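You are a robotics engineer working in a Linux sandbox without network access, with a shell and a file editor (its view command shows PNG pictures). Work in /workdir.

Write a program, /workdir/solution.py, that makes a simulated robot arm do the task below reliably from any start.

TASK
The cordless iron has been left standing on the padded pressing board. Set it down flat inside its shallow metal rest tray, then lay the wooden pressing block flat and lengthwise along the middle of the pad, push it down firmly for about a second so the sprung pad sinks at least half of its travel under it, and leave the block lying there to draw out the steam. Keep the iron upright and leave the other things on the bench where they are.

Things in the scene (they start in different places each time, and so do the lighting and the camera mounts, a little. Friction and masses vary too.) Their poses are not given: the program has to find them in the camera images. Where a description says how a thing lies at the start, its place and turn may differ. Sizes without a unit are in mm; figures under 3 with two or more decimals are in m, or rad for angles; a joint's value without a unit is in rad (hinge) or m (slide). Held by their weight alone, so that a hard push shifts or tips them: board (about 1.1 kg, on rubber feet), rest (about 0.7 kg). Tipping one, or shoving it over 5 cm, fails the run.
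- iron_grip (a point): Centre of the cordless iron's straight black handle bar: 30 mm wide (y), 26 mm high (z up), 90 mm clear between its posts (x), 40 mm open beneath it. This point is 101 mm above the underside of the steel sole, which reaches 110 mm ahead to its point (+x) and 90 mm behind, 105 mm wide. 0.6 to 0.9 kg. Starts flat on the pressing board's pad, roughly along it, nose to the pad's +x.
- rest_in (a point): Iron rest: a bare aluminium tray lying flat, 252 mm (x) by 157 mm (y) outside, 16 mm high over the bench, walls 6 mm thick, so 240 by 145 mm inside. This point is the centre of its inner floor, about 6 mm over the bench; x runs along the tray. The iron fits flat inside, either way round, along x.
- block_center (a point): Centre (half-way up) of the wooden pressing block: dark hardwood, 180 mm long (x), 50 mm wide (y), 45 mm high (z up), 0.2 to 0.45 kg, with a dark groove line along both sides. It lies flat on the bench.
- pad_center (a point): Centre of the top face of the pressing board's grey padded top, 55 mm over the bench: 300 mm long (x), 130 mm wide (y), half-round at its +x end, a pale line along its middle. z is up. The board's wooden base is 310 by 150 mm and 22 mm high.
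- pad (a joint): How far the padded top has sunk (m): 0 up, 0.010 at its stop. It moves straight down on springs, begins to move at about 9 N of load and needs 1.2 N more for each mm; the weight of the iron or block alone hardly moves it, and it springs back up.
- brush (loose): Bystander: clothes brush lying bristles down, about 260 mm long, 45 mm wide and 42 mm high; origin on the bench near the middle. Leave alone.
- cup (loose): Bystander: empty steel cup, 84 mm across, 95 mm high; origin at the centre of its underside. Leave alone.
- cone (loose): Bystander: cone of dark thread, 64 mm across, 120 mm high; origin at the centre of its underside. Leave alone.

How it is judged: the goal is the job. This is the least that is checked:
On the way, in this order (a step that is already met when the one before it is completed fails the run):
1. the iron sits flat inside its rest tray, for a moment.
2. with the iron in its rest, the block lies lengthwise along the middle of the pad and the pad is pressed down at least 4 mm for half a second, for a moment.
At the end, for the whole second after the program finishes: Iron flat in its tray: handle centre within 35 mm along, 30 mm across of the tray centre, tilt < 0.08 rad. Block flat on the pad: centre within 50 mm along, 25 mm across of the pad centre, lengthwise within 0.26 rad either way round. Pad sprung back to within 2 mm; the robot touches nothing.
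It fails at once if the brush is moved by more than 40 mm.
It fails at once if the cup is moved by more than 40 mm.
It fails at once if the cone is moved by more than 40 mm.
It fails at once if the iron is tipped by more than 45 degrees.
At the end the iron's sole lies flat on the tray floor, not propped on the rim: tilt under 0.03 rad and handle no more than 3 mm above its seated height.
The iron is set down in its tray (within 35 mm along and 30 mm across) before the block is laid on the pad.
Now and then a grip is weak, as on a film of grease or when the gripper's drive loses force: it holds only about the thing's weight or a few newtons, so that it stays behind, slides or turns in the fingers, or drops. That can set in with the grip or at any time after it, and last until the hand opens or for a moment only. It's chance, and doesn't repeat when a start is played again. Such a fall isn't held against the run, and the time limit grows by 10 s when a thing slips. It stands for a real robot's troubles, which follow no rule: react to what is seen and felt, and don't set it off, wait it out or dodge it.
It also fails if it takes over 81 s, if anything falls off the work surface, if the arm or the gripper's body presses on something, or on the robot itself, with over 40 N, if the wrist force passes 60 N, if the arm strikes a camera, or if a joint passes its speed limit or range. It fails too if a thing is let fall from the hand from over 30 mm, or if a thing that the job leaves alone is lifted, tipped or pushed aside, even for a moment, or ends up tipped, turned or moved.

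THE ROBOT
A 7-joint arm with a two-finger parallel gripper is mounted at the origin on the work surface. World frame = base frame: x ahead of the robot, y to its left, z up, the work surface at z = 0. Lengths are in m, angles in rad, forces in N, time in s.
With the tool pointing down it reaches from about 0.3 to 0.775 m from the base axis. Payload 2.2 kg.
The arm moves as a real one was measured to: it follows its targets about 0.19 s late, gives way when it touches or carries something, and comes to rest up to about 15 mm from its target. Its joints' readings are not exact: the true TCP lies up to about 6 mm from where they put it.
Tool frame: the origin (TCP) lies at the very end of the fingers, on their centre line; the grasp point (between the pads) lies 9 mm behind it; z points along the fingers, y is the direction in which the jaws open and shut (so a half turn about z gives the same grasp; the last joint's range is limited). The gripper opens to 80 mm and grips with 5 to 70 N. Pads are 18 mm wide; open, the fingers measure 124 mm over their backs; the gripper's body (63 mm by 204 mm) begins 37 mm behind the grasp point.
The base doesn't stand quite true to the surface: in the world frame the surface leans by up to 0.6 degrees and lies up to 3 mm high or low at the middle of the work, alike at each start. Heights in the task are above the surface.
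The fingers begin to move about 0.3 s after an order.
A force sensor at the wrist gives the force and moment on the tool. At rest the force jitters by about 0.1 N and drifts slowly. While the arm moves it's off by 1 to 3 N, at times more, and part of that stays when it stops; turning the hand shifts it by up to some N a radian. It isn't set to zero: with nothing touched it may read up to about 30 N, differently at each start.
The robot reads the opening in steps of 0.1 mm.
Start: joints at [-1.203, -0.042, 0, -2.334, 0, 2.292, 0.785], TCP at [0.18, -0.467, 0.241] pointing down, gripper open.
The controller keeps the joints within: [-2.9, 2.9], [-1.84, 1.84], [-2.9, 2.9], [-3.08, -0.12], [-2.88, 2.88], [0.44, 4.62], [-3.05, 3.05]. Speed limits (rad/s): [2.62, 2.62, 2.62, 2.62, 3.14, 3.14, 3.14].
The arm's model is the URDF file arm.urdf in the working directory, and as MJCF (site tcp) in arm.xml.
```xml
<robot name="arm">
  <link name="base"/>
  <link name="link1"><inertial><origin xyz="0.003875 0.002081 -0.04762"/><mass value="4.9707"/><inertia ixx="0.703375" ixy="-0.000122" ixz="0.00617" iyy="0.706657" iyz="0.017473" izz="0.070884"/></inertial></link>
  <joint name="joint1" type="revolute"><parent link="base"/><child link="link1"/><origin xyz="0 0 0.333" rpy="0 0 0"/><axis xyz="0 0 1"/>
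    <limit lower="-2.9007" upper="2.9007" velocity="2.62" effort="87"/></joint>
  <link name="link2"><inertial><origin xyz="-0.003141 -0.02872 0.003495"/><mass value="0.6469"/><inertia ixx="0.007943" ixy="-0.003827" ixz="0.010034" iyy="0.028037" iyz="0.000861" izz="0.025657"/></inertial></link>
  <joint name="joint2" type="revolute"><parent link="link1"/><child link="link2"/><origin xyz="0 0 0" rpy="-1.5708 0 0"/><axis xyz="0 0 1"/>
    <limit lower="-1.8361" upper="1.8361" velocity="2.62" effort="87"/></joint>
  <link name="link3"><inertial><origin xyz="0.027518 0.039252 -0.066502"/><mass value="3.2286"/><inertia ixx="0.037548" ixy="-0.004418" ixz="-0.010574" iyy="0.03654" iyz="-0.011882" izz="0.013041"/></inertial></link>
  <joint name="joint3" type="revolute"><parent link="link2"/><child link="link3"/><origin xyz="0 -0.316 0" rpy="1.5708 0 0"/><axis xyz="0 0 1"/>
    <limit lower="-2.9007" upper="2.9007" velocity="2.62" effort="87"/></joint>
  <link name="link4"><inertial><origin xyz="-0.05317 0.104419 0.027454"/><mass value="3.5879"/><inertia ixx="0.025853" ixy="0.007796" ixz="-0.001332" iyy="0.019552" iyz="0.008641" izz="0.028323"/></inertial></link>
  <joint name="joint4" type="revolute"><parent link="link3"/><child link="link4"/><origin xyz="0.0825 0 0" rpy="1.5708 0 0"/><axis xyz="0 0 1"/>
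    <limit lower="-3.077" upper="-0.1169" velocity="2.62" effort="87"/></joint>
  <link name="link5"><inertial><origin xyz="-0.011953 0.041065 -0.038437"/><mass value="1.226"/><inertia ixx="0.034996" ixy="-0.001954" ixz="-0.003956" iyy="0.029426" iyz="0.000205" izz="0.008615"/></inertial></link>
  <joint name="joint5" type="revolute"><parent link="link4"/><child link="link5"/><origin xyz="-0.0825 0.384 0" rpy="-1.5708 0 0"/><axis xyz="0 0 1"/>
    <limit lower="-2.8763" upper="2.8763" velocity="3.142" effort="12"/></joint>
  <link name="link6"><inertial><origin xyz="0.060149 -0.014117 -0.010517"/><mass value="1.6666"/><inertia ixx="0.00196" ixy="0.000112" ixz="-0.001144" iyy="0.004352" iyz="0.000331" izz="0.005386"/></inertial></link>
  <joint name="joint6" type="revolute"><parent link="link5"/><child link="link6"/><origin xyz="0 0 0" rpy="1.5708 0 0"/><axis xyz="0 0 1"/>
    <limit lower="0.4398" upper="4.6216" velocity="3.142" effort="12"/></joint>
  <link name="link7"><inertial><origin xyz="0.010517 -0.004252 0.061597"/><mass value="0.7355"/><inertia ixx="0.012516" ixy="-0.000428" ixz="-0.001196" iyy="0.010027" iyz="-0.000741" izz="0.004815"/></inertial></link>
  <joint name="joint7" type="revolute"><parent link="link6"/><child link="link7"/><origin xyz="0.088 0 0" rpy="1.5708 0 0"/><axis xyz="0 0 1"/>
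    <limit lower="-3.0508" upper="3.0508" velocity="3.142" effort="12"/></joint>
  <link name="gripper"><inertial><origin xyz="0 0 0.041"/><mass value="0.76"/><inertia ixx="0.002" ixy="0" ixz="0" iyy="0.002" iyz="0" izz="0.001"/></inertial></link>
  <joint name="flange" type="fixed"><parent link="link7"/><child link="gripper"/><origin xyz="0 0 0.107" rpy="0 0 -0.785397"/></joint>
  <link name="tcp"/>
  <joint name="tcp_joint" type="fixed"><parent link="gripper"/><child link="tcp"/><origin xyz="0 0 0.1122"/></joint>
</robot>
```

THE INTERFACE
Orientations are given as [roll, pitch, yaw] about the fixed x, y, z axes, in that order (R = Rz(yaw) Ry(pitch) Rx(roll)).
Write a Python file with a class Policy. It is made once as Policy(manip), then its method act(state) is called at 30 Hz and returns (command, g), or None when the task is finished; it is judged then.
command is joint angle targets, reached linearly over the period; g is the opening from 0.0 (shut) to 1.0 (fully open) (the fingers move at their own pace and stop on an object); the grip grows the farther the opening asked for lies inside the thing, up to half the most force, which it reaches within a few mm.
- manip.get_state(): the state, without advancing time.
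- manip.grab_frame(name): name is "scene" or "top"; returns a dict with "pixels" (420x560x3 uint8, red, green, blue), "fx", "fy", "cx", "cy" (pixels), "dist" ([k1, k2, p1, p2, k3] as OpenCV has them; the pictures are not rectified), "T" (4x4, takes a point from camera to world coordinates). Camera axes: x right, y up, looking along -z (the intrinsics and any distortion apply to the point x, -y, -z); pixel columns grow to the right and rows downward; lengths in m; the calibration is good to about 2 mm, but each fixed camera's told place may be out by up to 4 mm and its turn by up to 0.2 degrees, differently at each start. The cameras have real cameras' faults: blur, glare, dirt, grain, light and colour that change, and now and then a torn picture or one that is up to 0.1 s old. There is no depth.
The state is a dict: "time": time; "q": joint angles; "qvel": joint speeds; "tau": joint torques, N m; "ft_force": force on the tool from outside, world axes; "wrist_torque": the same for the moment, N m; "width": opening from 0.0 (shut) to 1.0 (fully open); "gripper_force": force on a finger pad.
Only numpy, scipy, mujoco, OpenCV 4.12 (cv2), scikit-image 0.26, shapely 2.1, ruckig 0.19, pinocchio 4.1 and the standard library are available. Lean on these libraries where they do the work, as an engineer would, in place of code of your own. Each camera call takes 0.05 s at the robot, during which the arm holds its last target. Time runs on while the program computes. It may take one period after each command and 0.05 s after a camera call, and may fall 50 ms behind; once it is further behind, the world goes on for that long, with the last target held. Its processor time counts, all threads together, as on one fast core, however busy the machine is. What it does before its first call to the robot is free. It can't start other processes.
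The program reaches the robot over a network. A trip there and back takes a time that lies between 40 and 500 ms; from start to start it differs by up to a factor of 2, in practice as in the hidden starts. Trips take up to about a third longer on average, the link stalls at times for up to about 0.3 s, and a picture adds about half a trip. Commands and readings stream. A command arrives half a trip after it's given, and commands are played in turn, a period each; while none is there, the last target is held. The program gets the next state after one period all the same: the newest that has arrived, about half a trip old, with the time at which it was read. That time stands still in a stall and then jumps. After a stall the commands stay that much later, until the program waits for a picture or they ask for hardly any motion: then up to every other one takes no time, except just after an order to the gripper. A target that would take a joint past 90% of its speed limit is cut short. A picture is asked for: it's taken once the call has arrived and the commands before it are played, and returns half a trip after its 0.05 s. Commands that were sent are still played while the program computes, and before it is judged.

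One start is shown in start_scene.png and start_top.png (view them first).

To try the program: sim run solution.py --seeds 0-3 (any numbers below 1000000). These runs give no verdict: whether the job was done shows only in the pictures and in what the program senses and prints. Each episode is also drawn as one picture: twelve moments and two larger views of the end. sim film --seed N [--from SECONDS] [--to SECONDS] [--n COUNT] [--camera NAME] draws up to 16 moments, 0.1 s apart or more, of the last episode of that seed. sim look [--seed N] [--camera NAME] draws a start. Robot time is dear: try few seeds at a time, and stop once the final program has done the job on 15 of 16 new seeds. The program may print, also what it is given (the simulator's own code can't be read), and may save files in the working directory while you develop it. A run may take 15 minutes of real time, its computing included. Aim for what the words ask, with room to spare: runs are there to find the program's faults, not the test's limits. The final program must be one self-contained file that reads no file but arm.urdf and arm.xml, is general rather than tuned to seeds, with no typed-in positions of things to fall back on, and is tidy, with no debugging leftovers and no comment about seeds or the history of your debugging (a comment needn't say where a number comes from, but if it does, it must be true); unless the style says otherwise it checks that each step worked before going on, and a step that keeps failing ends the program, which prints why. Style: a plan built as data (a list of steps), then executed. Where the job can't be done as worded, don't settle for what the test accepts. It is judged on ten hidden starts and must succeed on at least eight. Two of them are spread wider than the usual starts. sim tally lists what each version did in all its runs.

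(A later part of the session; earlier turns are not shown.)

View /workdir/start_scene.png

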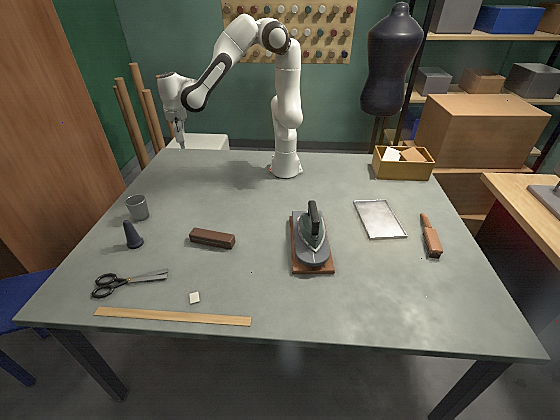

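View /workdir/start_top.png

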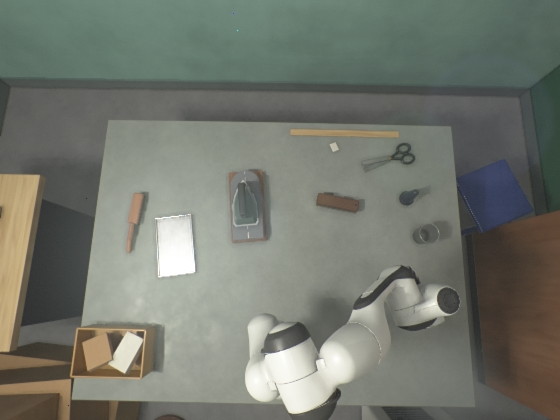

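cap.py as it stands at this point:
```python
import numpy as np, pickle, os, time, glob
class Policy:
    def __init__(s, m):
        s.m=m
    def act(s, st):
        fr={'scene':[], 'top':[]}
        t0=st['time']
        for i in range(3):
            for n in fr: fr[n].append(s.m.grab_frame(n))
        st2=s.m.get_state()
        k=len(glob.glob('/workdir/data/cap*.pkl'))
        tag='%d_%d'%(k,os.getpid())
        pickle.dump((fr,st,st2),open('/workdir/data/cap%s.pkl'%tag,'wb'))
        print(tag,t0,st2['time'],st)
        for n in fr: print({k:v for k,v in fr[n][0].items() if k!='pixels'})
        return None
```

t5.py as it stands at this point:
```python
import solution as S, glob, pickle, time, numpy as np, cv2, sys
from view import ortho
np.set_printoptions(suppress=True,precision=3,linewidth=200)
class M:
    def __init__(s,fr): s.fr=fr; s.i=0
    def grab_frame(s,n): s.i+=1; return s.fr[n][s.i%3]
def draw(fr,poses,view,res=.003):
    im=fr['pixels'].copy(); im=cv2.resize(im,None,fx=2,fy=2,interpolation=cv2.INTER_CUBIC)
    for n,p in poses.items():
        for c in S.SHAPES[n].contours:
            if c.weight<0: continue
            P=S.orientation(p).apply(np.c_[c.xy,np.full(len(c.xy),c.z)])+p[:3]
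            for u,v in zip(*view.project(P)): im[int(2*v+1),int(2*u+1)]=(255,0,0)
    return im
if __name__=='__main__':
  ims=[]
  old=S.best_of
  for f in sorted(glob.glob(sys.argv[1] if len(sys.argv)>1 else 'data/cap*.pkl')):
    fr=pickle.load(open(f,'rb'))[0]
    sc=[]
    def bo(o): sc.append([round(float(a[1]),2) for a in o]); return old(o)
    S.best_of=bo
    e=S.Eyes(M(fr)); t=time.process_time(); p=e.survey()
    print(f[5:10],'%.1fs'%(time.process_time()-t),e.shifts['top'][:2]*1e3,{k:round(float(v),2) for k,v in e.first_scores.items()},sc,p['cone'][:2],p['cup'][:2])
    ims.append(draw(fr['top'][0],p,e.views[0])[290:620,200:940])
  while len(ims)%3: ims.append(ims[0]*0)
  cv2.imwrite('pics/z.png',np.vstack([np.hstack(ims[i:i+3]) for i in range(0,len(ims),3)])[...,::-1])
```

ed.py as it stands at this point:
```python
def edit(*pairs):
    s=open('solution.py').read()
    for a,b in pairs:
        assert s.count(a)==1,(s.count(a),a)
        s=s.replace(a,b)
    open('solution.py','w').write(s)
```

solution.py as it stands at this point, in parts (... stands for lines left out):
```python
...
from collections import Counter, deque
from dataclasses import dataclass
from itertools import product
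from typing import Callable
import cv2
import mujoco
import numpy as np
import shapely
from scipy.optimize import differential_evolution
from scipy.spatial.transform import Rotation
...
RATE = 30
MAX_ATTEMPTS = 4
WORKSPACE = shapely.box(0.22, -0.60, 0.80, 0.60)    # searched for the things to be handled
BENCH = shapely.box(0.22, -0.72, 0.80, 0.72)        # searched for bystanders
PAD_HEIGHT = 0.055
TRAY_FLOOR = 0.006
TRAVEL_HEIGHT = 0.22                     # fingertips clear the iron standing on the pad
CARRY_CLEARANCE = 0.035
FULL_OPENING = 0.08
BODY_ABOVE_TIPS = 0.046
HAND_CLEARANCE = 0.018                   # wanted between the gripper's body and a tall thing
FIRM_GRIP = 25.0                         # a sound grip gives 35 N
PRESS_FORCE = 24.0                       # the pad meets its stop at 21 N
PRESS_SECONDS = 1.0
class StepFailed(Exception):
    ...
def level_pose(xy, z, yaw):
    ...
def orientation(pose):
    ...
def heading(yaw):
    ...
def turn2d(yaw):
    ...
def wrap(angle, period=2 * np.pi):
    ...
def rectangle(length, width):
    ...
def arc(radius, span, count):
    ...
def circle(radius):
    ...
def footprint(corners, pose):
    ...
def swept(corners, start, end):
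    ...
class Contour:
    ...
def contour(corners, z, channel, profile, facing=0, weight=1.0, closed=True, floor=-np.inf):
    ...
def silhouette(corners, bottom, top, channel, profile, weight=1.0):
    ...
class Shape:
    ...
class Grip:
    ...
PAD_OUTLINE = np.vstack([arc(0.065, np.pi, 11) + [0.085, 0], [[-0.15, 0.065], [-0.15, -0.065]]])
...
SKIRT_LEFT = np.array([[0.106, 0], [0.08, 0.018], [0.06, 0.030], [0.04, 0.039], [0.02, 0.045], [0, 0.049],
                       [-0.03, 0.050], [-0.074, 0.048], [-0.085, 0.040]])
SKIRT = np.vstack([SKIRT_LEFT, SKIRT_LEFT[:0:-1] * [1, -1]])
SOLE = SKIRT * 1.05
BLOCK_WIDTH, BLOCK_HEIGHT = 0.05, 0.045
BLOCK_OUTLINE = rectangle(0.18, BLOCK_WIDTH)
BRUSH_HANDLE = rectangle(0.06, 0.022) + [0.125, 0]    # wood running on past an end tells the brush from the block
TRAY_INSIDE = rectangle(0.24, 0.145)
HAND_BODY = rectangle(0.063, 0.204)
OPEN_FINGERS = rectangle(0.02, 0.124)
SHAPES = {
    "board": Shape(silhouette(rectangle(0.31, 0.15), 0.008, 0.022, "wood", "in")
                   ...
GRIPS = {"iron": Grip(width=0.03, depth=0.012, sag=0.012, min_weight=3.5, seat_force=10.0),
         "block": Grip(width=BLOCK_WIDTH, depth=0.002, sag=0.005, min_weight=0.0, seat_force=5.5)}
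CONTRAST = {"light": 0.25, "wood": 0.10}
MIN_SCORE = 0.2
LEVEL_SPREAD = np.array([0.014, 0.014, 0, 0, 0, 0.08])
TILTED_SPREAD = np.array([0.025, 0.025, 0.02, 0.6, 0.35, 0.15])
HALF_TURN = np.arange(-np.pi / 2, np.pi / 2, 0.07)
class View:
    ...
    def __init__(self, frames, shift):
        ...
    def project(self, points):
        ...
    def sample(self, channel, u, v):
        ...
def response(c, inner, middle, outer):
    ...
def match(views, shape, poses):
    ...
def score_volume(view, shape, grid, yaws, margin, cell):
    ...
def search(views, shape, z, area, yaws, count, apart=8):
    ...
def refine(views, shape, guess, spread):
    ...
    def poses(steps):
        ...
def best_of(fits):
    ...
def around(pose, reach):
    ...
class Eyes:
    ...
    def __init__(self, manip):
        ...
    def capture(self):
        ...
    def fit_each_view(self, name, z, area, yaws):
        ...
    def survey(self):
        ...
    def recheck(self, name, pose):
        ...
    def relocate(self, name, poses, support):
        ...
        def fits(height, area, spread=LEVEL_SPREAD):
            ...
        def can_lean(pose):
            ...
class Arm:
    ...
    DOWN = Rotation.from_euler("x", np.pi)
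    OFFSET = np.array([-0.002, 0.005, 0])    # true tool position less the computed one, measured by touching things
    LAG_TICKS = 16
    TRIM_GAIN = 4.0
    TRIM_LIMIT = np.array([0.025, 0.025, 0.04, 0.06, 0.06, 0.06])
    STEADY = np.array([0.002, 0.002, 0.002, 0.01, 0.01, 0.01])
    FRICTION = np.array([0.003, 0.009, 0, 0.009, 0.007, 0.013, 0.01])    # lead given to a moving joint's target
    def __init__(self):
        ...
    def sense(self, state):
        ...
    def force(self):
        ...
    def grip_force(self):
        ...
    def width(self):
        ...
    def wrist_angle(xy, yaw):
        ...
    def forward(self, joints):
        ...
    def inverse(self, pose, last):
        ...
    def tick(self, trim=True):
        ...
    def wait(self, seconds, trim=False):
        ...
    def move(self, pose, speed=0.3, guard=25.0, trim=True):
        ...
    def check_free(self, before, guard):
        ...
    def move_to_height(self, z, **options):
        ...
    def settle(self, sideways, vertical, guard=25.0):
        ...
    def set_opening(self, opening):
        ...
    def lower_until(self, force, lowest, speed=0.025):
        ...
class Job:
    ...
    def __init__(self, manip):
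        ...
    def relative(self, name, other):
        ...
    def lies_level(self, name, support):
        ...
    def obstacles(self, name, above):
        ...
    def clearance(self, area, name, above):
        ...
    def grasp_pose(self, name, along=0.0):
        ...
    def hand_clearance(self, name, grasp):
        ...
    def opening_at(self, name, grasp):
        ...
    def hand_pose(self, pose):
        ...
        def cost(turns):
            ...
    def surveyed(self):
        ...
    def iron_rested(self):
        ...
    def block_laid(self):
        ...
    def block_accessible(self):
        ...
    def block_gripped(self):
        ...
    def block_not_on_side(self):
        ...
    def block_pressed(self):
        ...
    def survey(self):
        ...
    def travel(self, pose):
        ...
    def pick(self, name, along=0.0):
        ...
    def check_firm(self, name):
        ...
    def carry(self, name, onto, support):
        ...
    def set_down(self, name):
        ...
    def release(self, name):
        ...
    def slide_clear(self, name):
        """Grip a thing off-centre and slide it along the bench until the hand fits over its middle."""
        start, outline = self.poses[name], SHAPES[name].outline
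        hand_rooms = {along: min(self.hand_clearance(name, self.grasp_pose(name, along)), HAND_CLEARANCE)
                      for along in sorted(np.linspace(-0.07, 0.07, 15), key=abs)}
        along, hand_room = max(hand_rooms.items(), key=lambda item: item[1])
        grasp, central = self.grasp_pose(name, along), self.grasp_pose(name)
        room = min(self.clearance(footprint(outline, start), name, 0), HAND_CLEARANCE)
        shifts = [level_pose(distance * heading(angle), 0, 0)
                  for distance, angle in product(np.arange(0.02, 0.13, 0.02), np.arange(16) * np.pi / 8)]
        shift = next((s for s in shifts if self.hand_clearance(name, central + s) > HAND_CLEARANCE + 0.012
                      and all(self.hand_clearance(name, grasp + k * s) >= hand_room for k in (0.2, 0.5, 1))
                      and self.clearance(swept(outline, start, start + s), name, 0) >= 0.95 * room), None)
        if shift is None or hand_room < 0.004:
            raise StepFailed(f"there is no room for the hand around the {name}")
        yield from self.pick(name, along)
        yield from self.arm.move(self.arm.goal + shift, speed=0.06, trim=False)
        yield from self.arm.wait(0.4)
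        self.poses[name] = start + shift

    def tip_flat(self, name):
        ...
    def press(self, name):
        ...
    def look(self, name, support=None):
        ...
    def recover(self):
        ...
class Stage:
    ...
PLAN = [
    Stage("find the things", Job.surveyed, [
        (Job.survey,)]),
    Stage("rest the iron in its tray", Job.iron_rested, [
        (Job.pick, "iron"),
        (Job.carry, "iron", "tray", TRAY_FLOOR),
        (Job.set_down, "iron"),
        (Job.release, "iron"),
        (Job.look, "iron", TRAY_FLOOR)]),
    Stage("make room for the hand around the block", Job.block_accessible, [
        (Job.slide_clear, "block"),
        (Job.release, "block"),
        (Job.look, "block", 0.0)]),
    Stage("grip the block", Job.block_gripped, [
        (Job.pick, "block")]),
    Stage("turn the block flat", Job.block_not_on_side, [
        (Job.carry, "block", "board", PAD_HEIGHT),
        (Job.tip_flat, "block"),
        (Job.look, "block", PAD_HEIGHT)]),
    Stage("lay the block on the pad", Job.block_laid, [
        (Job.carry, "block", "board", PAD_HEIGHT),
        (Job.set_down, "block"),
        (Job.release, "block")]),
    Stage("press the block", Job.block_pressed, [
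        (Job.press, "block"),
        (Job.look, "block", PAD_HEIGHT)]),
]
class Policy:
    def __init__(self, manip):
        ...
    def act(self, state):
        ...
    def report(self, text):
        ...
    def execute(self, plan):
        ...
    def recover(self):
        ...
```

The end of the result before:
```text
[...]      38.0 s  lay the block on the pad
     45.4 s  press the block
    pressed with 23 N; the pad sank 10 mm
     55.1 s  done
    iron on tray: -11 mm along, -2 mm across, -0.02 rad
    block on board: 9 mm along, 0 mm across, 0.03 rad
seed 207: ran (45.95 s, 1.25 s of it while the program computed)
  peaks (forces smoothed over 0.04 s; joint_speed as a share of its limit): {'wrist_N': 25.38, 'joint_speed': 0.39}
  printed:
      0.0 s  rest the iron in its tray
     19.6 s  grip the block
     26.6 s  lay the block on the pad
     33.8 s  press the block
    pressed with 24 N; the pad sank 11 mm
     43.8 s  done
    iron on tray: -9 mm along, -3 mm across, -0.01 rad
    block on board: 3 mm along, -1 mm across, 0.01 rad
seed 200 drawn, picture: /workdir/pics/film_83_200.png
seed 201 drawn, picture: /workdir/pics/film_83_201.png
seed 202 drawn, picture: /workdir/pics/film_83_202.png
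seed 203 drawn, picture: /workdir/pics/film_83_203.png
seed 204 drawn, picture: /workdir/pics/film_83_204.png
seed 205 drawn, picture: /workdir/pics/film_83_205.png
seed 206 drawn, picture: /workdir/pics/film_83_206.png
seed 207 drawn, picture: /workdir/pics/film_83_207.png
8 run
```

```bash
cd /workdir; sim run cap.py --seeds 201,204,205 | grep -E '^seed|^    [0-9]+_' | cut -c1-30; OMP_NUM_THREADS=1 python3 t5.py 'data/cap4[0-9]_*.pkl' | cut -c1-20,170-; python3 - <<'E'
import cv2,numpy as np,glob,pickle,solution as S
from t5 import M
for f in sorted(glob.glob('data/cap4[0-9]_*.pkl')):
    j=S.Job(M(pickle.load(open(f,'rb'))[0])); j.poses=j.eyes.survey(); j.poses.pop('iron'); print(f,j.poses['block'].round(3),round(j.hand_clearance('block',j.grasp_pose('block')),3))
top=cv2.imread('pics/z.png')
ends=[cv2.imread('pics/film_83_%d.png'%s)[760:1060,50:605] for s in range(200,208)]
cv2.imwrite('pics/z2.png',np.vstack([top,np.hstack(ends[:4]),np.hstack(ends[4:])]))
E
```

View /workdir/pics/z2.png

```text
seed 201: ran (2.09 s)
    40_28059 0.0 0.7667 {'time
seed 204: ran (1.98 s)
    42_28063 0.0 0.6667 {'time
seed 205: ran (1.99 s)
    41_28062 0.0 0.6667 {'time
cap40 5.2s [ 1.707 -8 ]
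cap41 5.4s [-0.603 -9]
cap42 5.1s [1.048 0.85]
data/cap40_28059.pkl [ 0.467 -0.444  0.022  0.     0.    -0.646] 0.0
data/cap41_28062.pkl [ 0.518 -0.407  0.022  0.     0.     0.3  ] 0.0
data/cap42_28063.pkl [ 0.553 -0.446  0.022  0.     0.     0.656] 0.0
```

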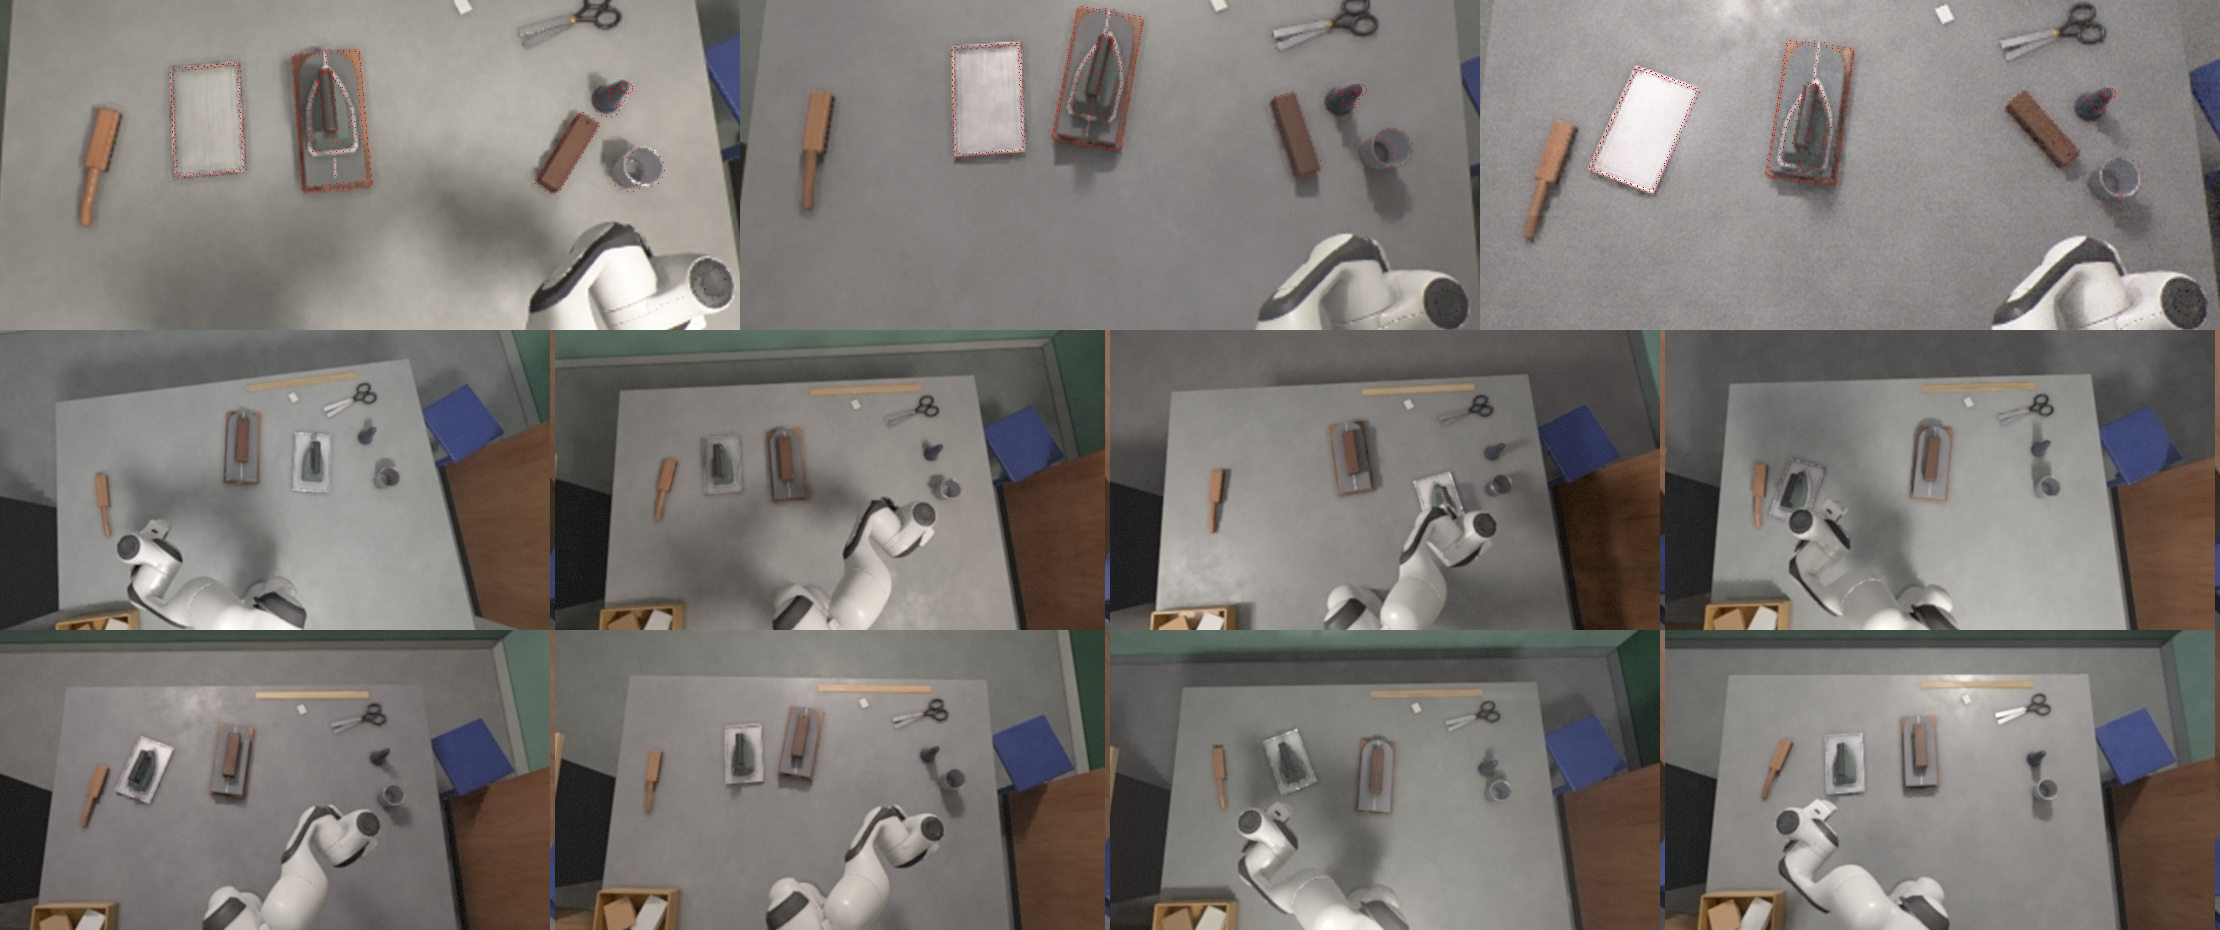

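```bash
cd /workdir; cat > t14.py <<'E'
import solution as S, numpy as np, cv2, pickle
rng=np.random.default_rng(0); j=S.Job(None); res=[]; n=0
class Got(Exception): pass
def pick(name,along): raise Got(along)
j.pick=pick
while len(res)<400:
    L=S.level_pose; u=rng.uniform
    p={'board':L([u(.46,.7),u(-.15,.15)],0,u(-.25,.25)),'cup':L([u(.4,.51),u(-.63,-.52)],0,0),'cone':L([u(.54,.64),u(-.62,-.5)],0,0),'block':L([u(.36,.65),u(-.47,-.22)],.0225,u(-1.57,1.57))}
    j.poses=p
    if j.clearance(S.footprint(S.BLOCK_OUTLINE,p['block']),'block',0)<.02 or np.linalg.norm(p['cup']-p['cone'])<.09: continue
    n+=1
    if j.block_accessible(): continue
    try: next(j.slide_clear('block'))
    except Got as g: res.append((1,g.args[0],j.hand_clearance('block',j.grasp_pose('block',g.args[0]))))
    except S.StepFailed: res.append((0,0,max(j.hand_clearance('block',j.grasp_pose('block',a)) for a in np.linspace(-.07,.07,15))))
r=np.array(res); print(n,'need slide',len(r),'no plan',(r[:,0]==0).sum(),'of which with hand room',((r[:,0]==0)&(r[:,2]>.004)).sum(),'room<10mm',((r[:,0]==1)&(r[:,2]<.01)).sum(),'room<18',((r[:,0]==1)&(r[:,2]<.0179)).sum())
rows=[]
for s,c in ((201,'40_28059'),(204,'42_28063'),(205,'41_28062')):
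    a=np.mean([f['pixels'] for f in pickle.load(open('data/cap%s.pkl'%c,'rb'))[0]['top']],0)[...,::-1].astype('u1')
    b=cv2.resize(cv2.imread('pics/film_83_%d.png'%s)[675:1125,:600],(560,420),interpolation=cv2.INTER_AREA)
    g=lambda x:cv2.resize(cv2.cvtColor(x[165:270,370:460],cv2.COLOR_BGR2GRAY),None,fx=6,fy=6,interpolation=cv2.INTER_CUBIC)
    A,B=[cv2.normalize(g(x),None,0,255,cv2.NORM_MINMAX) for x in (a,b)]; rows.append(np.dstack([A,A,B]))
cv2.imwrite('pics/z.png',np.hstack(rows))
E
python3 t14.py
```

View /workdir/pics/z.png

```text
3952 need slide 400 no plan 22 of which with hand room 0 room<10mm 19 room<18 61
```

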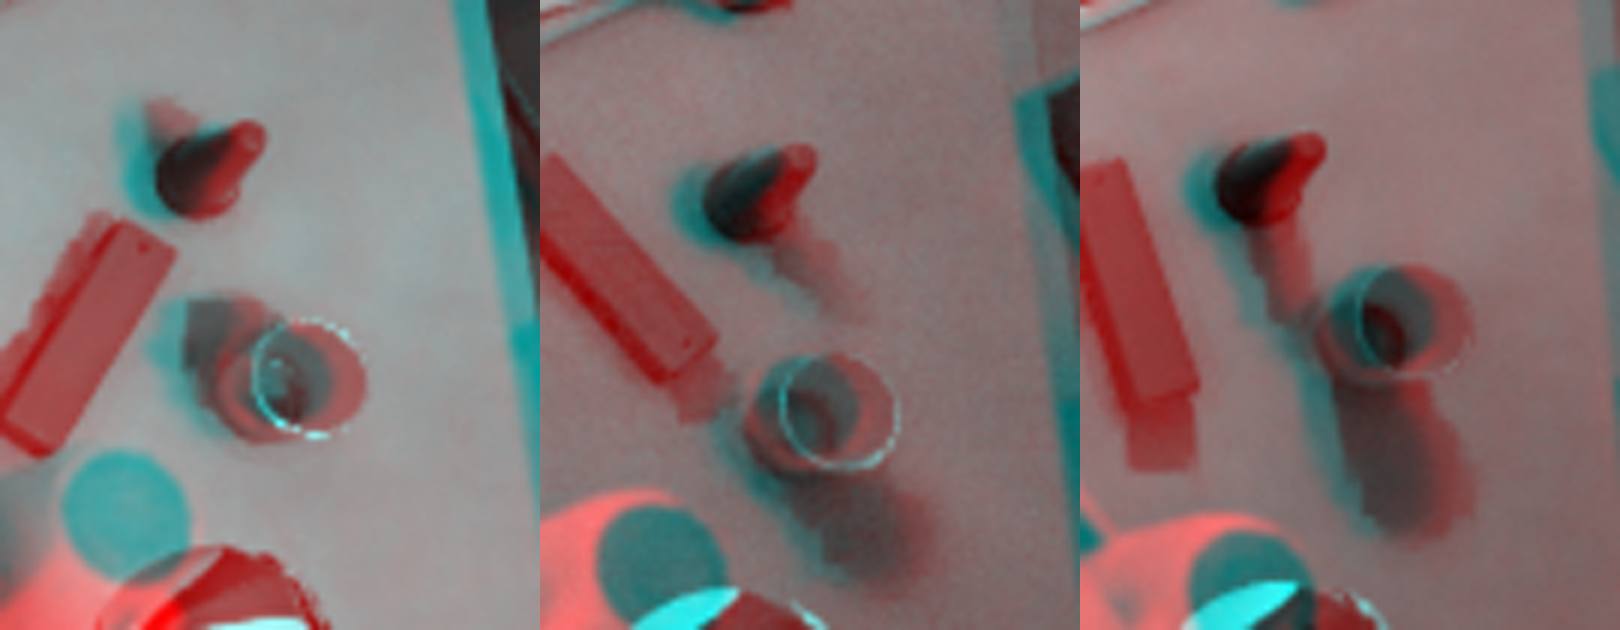

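```bash
cd /workdir; cp solution.py sol_v200.py; python3 - <<'E'
from ed import edit
edit(('np.linspace(-0.07, 0.07, 15), key','np.linspace(-0.08, 0.08, 17), key'))
E
sed -i '/^rows=/,$d' t14.py; python3 t14.py; cp sol_v200.py /tmp/keep.py
cat > t15.py <<'E'
import cv2,numpy as np,sys
rows=[]
for f in sys.argv[1:]:
    im=cv2.imread(f); a,b=im[:225,:300],im[450:675,900:]
    g=lambda x:cv2.resize(cv2.cvtColor(x[85:160,50:270],cv2.COLOR_BGR2GRAY),None,fx=4.5,fy=4.5,interpolation=cv2.INTER_CUBIC)
    rows.append(np.dstack([g(a),g(a),g(b)]))
cv2.imwrite('pics/z.png',np.vstack([np.hstack(rows[i:i+2]) for i in range(0,len(rows),2)]))
E
python3 t15.py pics/film_83_20?.png
```

View /workdir/pics/z.png

```text
3952 need slide 400 no plan 16 of which with hand room 0 room<10mm 9 room<18 39
```

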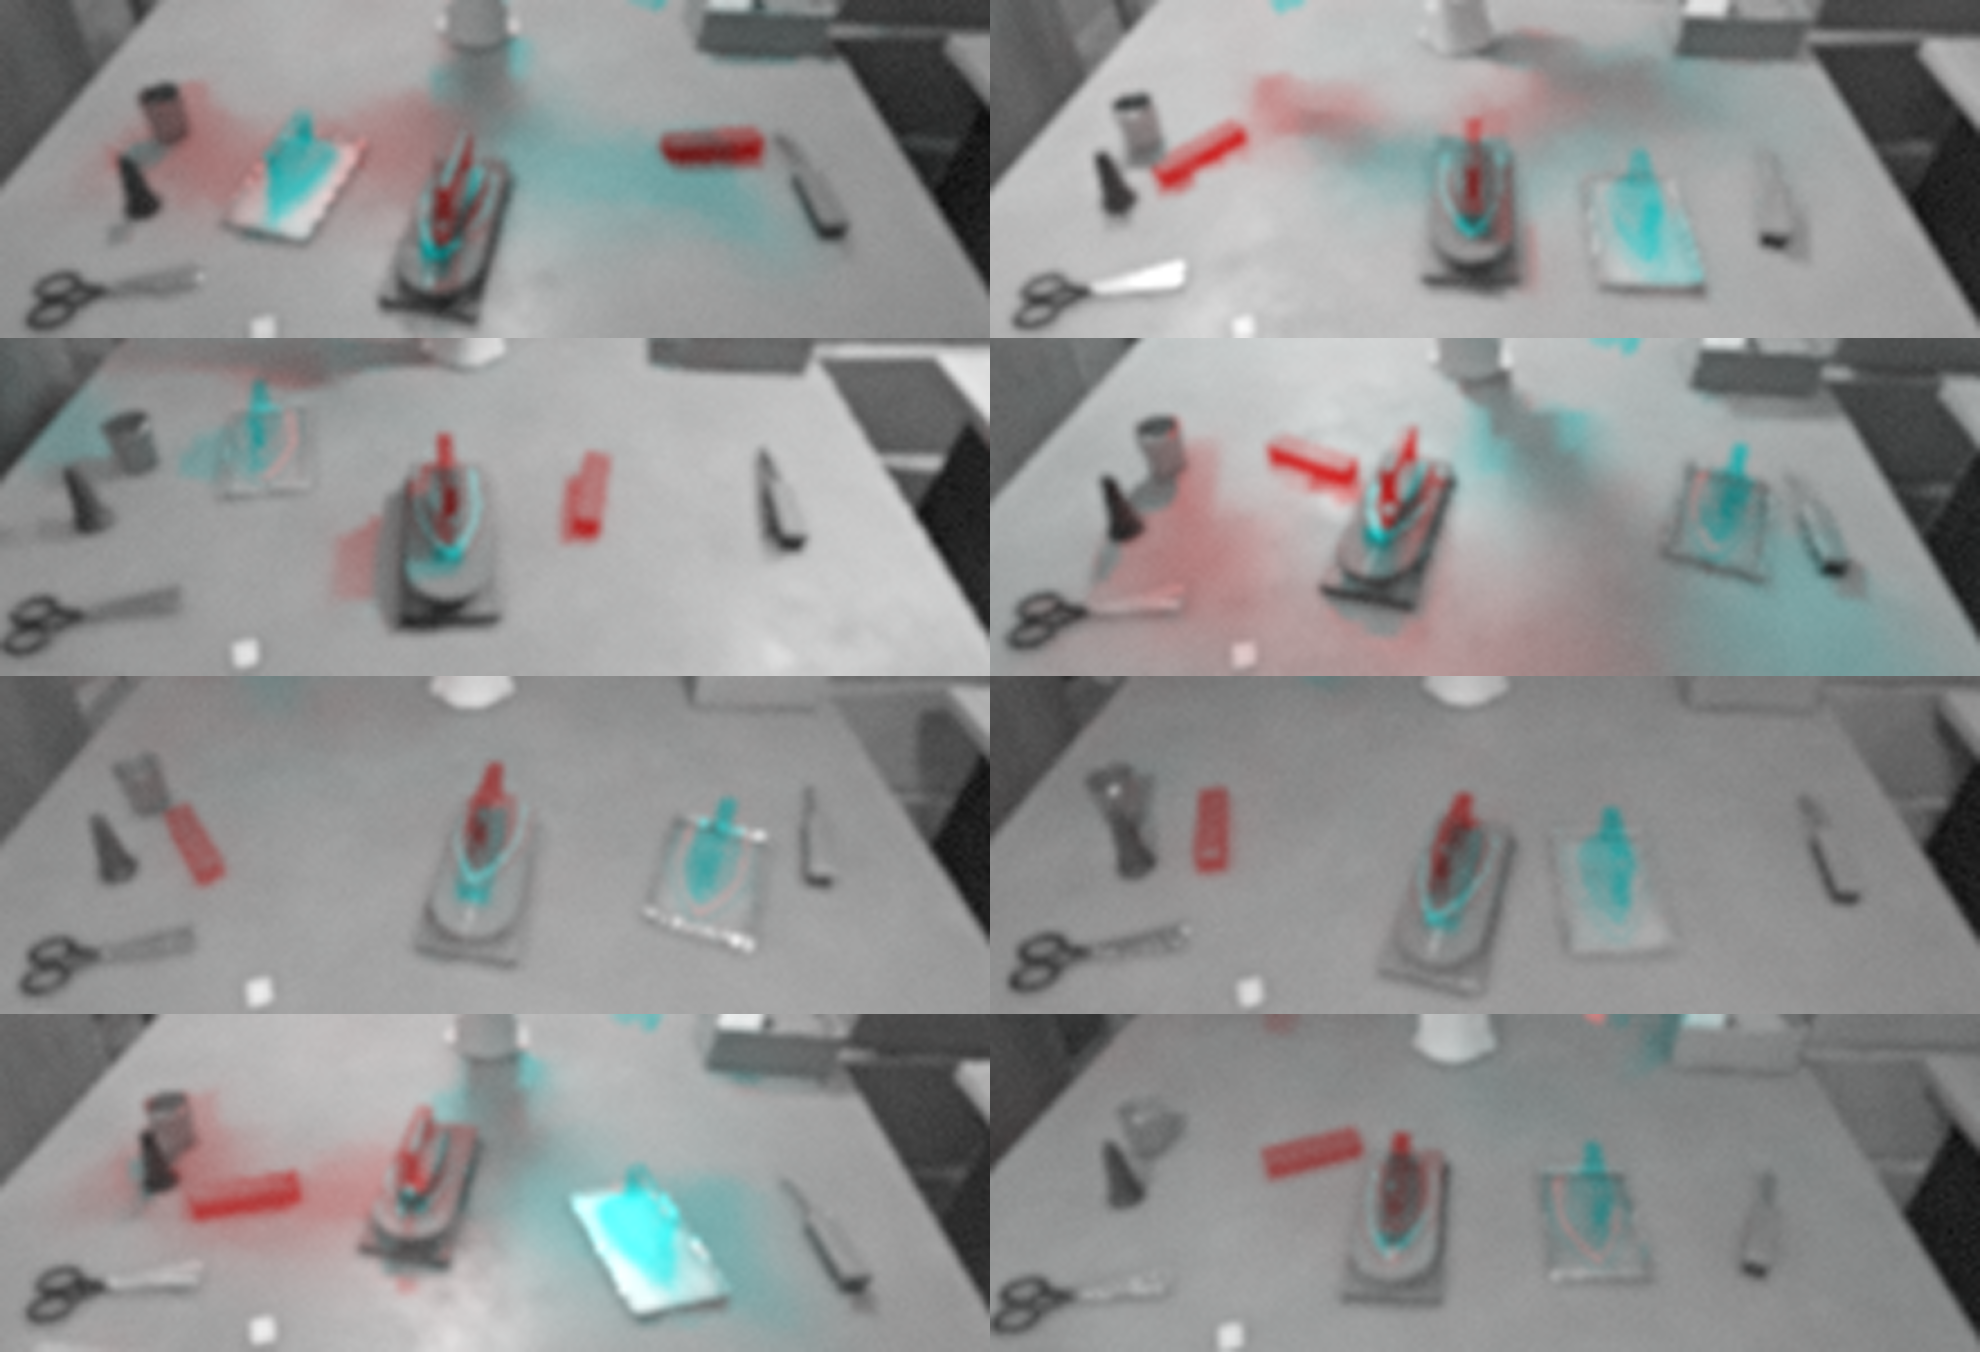

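```bash
cd /workdir; cp sol_v200.py solution.py; sim run solution.py --seeds 208-215 | grep -v 'find the' | tee out.txt; F=$(grep drawn out.txt | awk '{print $NF}'); python3 t15.py $F; python3 - $F <<'E'
import cv2,sys,numpy as np
e=[cv2.imread(f)[800:1050,650:1200] for f in sys.argv[1:]]
cv2.imwrite('pics/z2.png',np.vstack([np.hstack(e[:4]),np.hstack(e[4:])]))
E
sim tally solution.py
```

View /workdir/pics/z.png

View /workdir/pics/z2.png

```text
seed 208: ran (46.75 s, 1.54 s of it while the program computed)
  peaks (forces smoothed over 0.04 s; joint_speed as a share of its limit): {'wrist_N': 25.31, 'joint_speed': 0.5}
  printed:
      0.0 s  rest the iron in its tray
     20.6 s  grip the block
     26.6 s  lay the block on the pad
     34.7 s  press the block
    pressed with 23 N; the pad sank 10 mm
     44.6 s  done
    iron on tray: -7 mm along, 1 mm across, -0.01 rad
    block on board: 10 mm along, -2 mm across, 0.01 rad
seed 209: ran (48.72 s, 1.23 s of it while the program computed)
  peaks (forces smoothed over 0.04 s; joint_speed as a share of its limit): {'wrist_N': 25.05, 'joint_speed': 0.42}
  printed:
      0.0 s  rest the iron in its tray
     20.3 s  grip the block
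     28.6 s  lay the block on the pad
     36.6 s  press the block
    pressed with 23 N; the pad sank 10 mm
     46.4 s  done
    iron on tray: -3 mm along, -6 mm across, -0.03 rad
    block on board: 10 mm along, -4 mm across, 0.01 rad
seed 210: ran (59.7 s, 2.11 s of it while the program computed)
  peaks (forces smoothed over 0.04 s; joint_speed as a share of its limit): {'wrist_N': 24.64, 'joint_speed': 0.35}
  printed:
      0.0 s  rest the iron in its tray
     20.5 s  grip the block
     26.7 s  lay the block on the pad
     27.5 s  failed: the block slipped out of the fingers
     31.2 s  grip the block
     39.2 s  lay the block on the pad
     47.2 s  press the block
    pressed with 23 N; the pad sank 11 mm
     57.3 s  done
    iron on tray: -5 mm along, -3 mm across, 0.00 rad
    block on board: 9 mm along, -5 mm across, -0.00 rad
seed 211: ran (48.11 s, 1.9 s of it while the program computed)
  peaks (forces smoothed over 0.04 s; joint_speed as a share of its limit): {'wrist_N': 24.76, 'joint_speed': 0.64}
  printed:
      0.0 s  rest the iron in its tray
     20.9 s  grip the block
     28.6 s  lay the block on the pad
     35.9 s  press the block
    pressed with 23 N; the pad sank 10 mm
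     45.8 s  done
    iron on tray: -0 mm along, -6 mm across, 0.02 rad
    block on board: 2 mm along, -1 mm across, 0.02 rad
seed 212: ran (46.2 s, 1.5 s of it while the program computed)
  peaks (forces smoothed over 0.04 s; joint_speed as a share of its limit): {'wrist_N': 25.1, 'joint_speed': 0.37}
  printed:
      0.0 s  rest the iron in its tray
     19.5 s  grip the block
     26.7 s  lay the block on the pad
     34.2 s  press the block
    pressed with 24 N; the pad sank 10 mm
     44.1 s  done
    iron on tray: -4 mm along, -0 mm across, -0.00 rad
    block on board: 10 mm along, -7 mm across, 0.01 rad
seed 213: ran (47.43 s, 1.57 s of it while the program computed)
  peaks (forces smoothed over 0.04 s; joint_speed as a share of its limit): {'wrist_N': 25.06, 'joint_speed': 0.43}
  printed:
      0.0 s  rest the iron in its tray
     20.2 s  grip the block
     27.7 s  lay the block on the pad
     35.5 s  press the block
    pressed with 23 N; the pad sank 10 mm
     45.3 s  done
    iron on tray: -10 mm along, -4 mm across, -0.03 rad
    block on board: 1 mm along, 2 mm across, -0.01 rad
seed 214: ran (47.93 s, 1.57 s of it while the program computed)
  peaks (forces smoothed over 0.04 s; joint_speed as a share of its limit): {'wrist_N': 24.99, 'joint_speed': 0.63}
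  printed:
      0.0 s  rest the iron in its tray
     20.0 s  grip the block
     28.3 s  lay the block on the pad
     35.7 s  press the block
    pressed with 24 N; the pad sank 10 mm
     45.6 s  done
    iron on tray: -6 mm along, -4 mm across, -0.01 rad
    block on board: 10 mm along, -1 mm across, -0.00 rad
seed 215: ran (60.73 s, 1.45 s of it while the program computed)
  peaks (forces smoothed over 0.04 s; joint_speed as a share of its limit): {'wrist_N': 24.88, 'joint_speed': 0.36}
  printed:
      0.0 s  rest the iron in its tray
      8.4 s  failed: the iron slipped out of the fingers
     12.0 s  rest the iron in its tray
     33.1 s  grip the block
     40.6 s  lay the block on the pad
     48.1 s  press the block
    pressed with 23 N; the pad sank 10 mm
     58.4 s  done
    iron on tray: -6 mm along, 9 mm across, -0.01 rad
    block on board: 4 mm along, -1 mm across, -0.00 rad
seed 208 drawn, picture: /workdir/pics/film_94_208.png
seed 209 drawn, picture: /workdir/pics/film_94_209.png
seed 210 drawn, picture: /workdir/pics/film_94_210.png
seed 211 drawn, picture: /workdir/pics/film_94_211.png
seed 212 drawn, picture: /workdir/pics/film_94_212.png
seed 213 drawn, picture: /workdir/pics/film_94_213.png
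seed 214 drawn, picture: /workdir/pics/film_94_214.png
seed 215 drawn, picture: /workdir/pics/film_94_215.png
8 run
versions 1-4: 50 runs
version 5, dev.py: 4 runs, on seeds 11,18,29,32; peak wrist force 27 N, highest fall 0 mm, largest shift of a thing to be left alone 0 mm
version 6, dev.py: 4 runs, on seeds 40-43; peak wrist force 26 N, highest fall 19 mm, largest shift of a thing to be left alone 0 mm
version 7, dev.py: 3 runs, on seeds 44-46; peak wrist force 9 N, highest fall 21 mm, largest shift of a thing to be left alone 0 mm
version 8, dev0.py: 1 runs, on seeds 47; peak wrist force 24 N, highest fall 14 mm, largest shift of a thing to be left alone 0 mm
version 9, dev1.py: 1 runs, on seeds 48; peak wrist force 24 N, highest fall 40 mm, largest shift of a thing to be left alone 0 mm
version 10, dev2.py: 1 runs, on seeds 49; peak wrist force 25 N, highest fall 20 mm, largest shift of a thing to be left alone 0 mm
version 11, dev3.py: 1 runs, on seeds 50; peak wrist force 25 N, highest fall 1 mm, largest shift of a thing to be left alone 0 mm
version 12, dev.py: 2 runs, on seeds 51-52; peak wrist force 26 N, highest fall 1 mm, largest shift of a thing to be left alone 0 mm
version 13, dev.py: 1 runs, on seeds 53; peak wrist force 26 N, highest fall 0 mm, largest shift of a thing to be left alone 0 mm
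version 14, solution.py: 8 runs, on seeds 100-107; peak wrist force 26 N, highest fall 0 mm, largest shift of a thing to be left alone 0 mm
version 15, dev.py: 2 runs, on seeds 101,103; peak wrist force 9 N, highest fall 0 mm, largest shift of a thing to be left alone 0 mm
version 16, solution.py as it stands: 16 runs, on seeds 200-215; peak wrist force 27 N, highest fall 0 mm, largest shift of a thing to be left alone 0 mm
```

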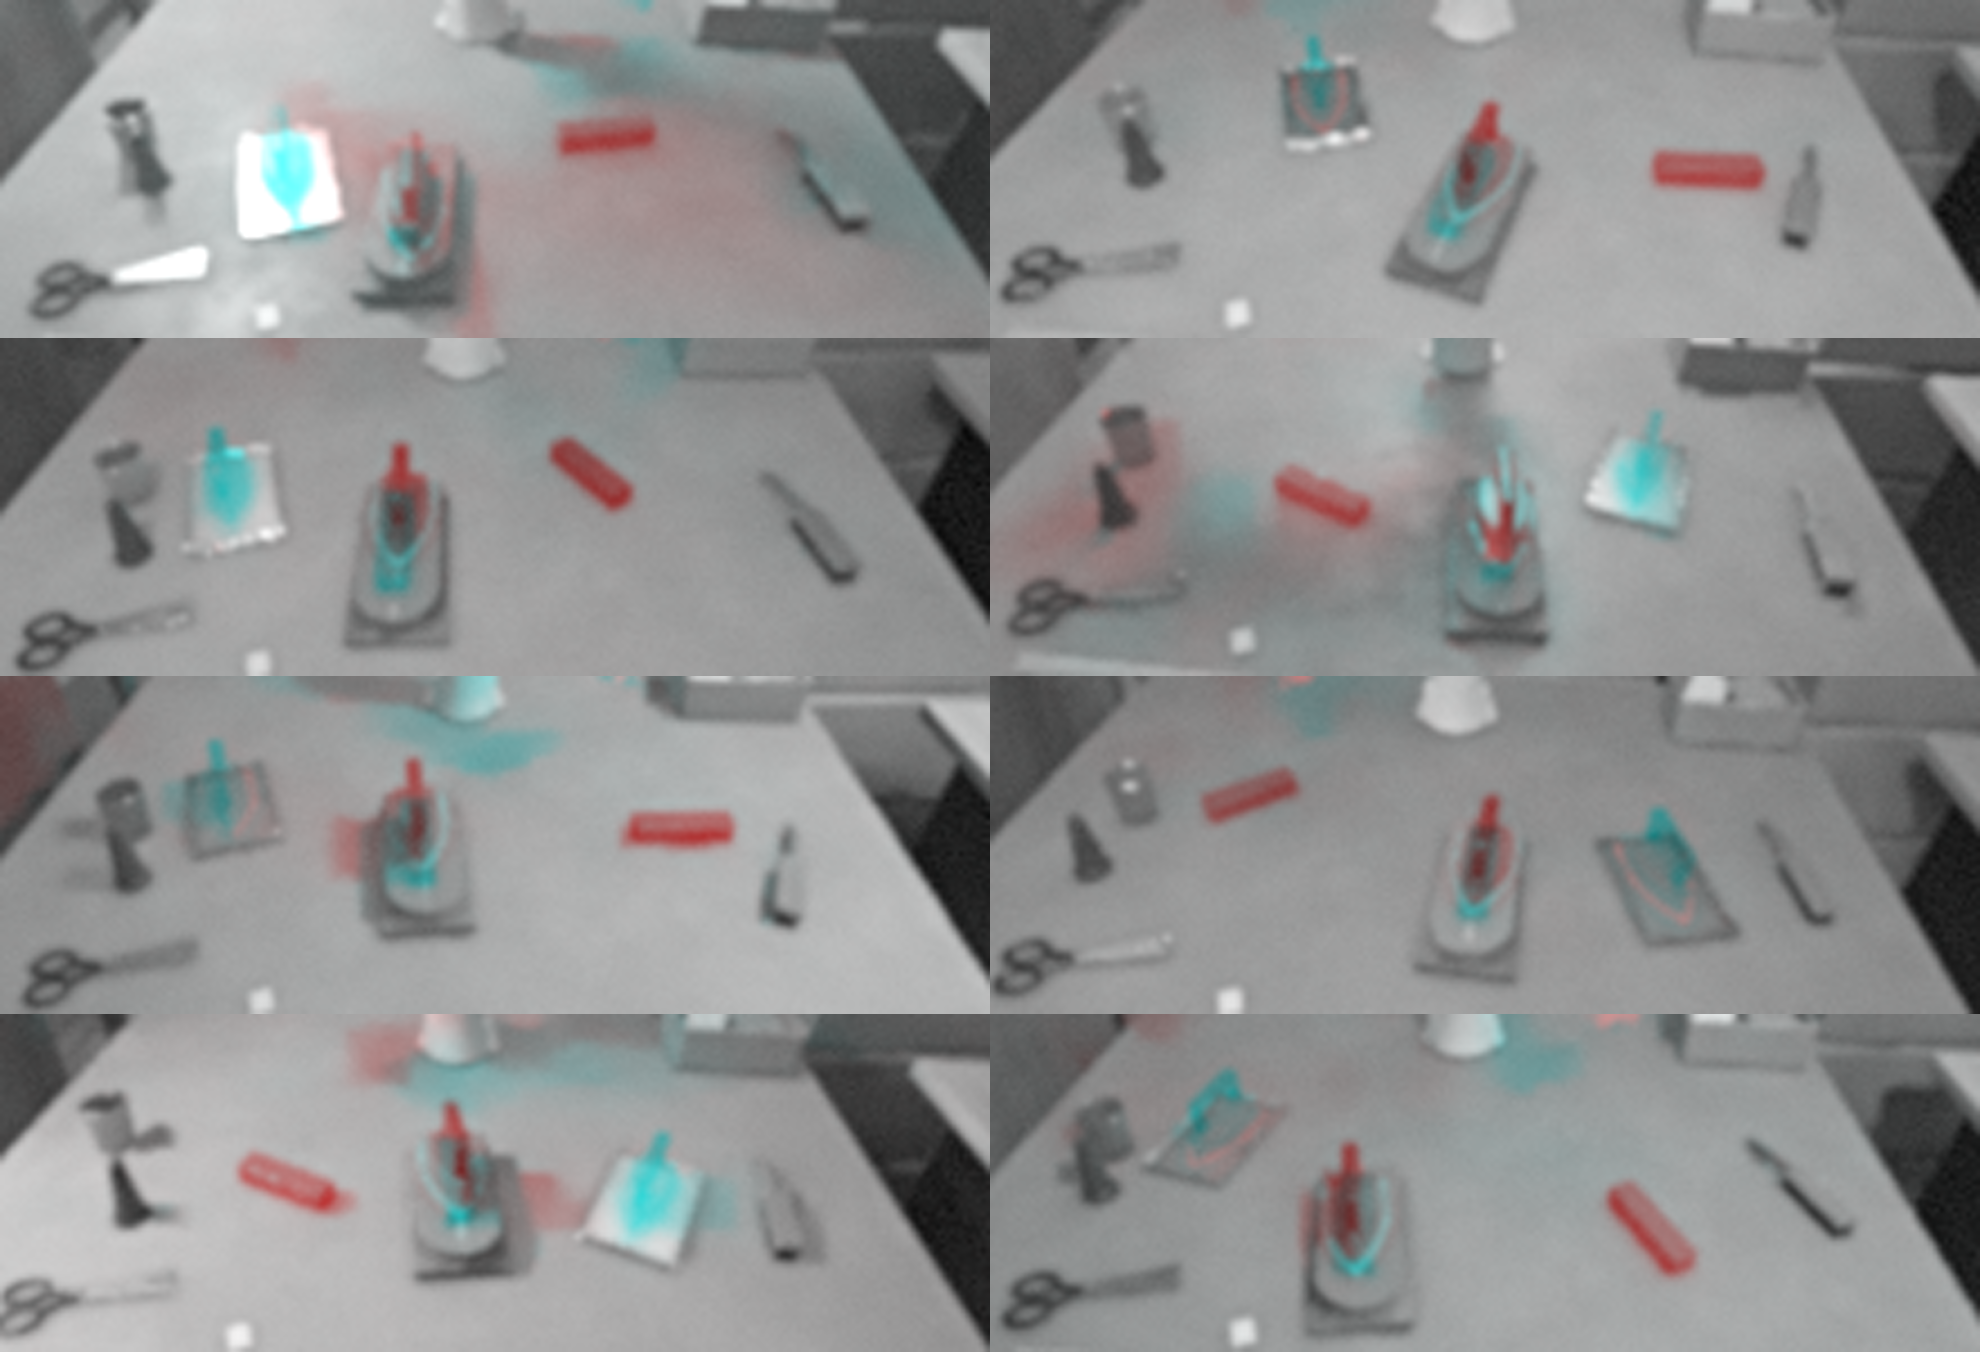

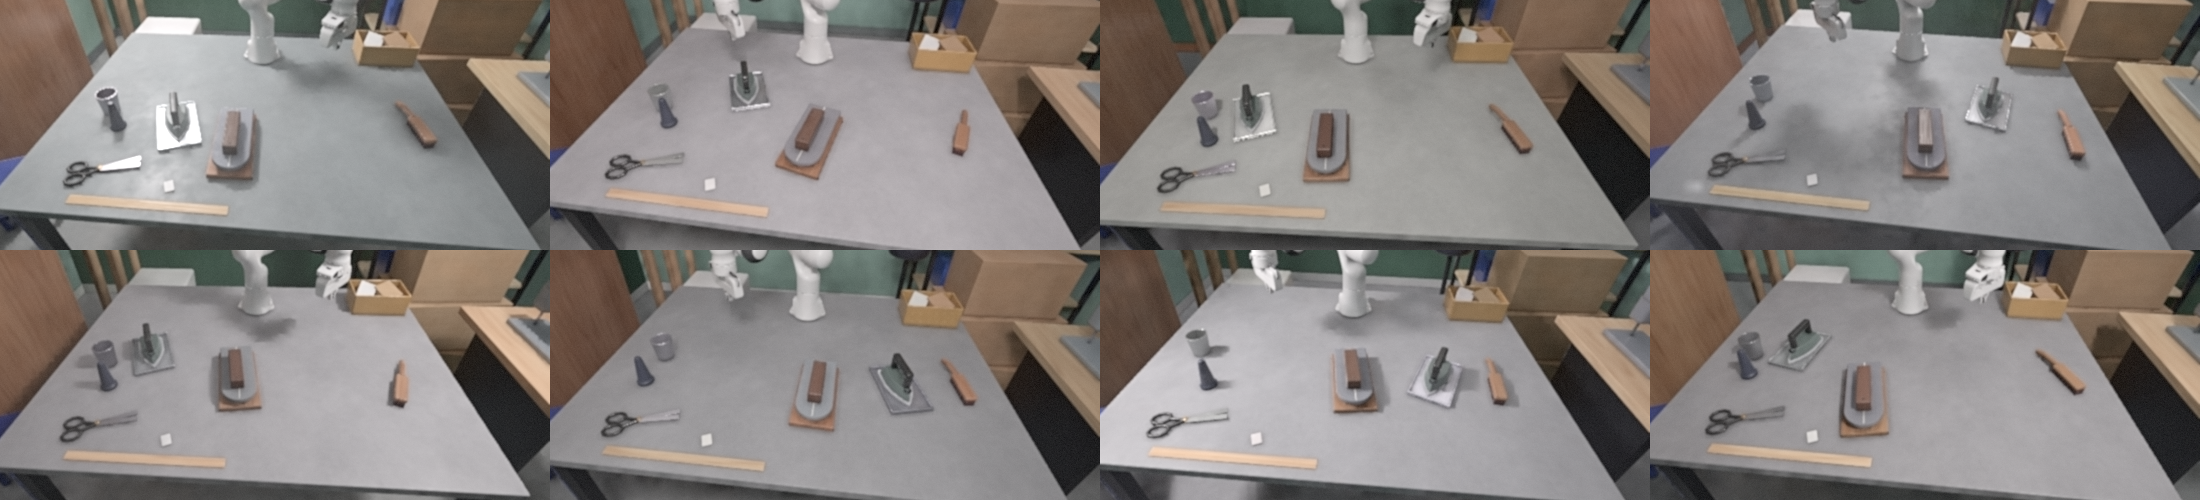

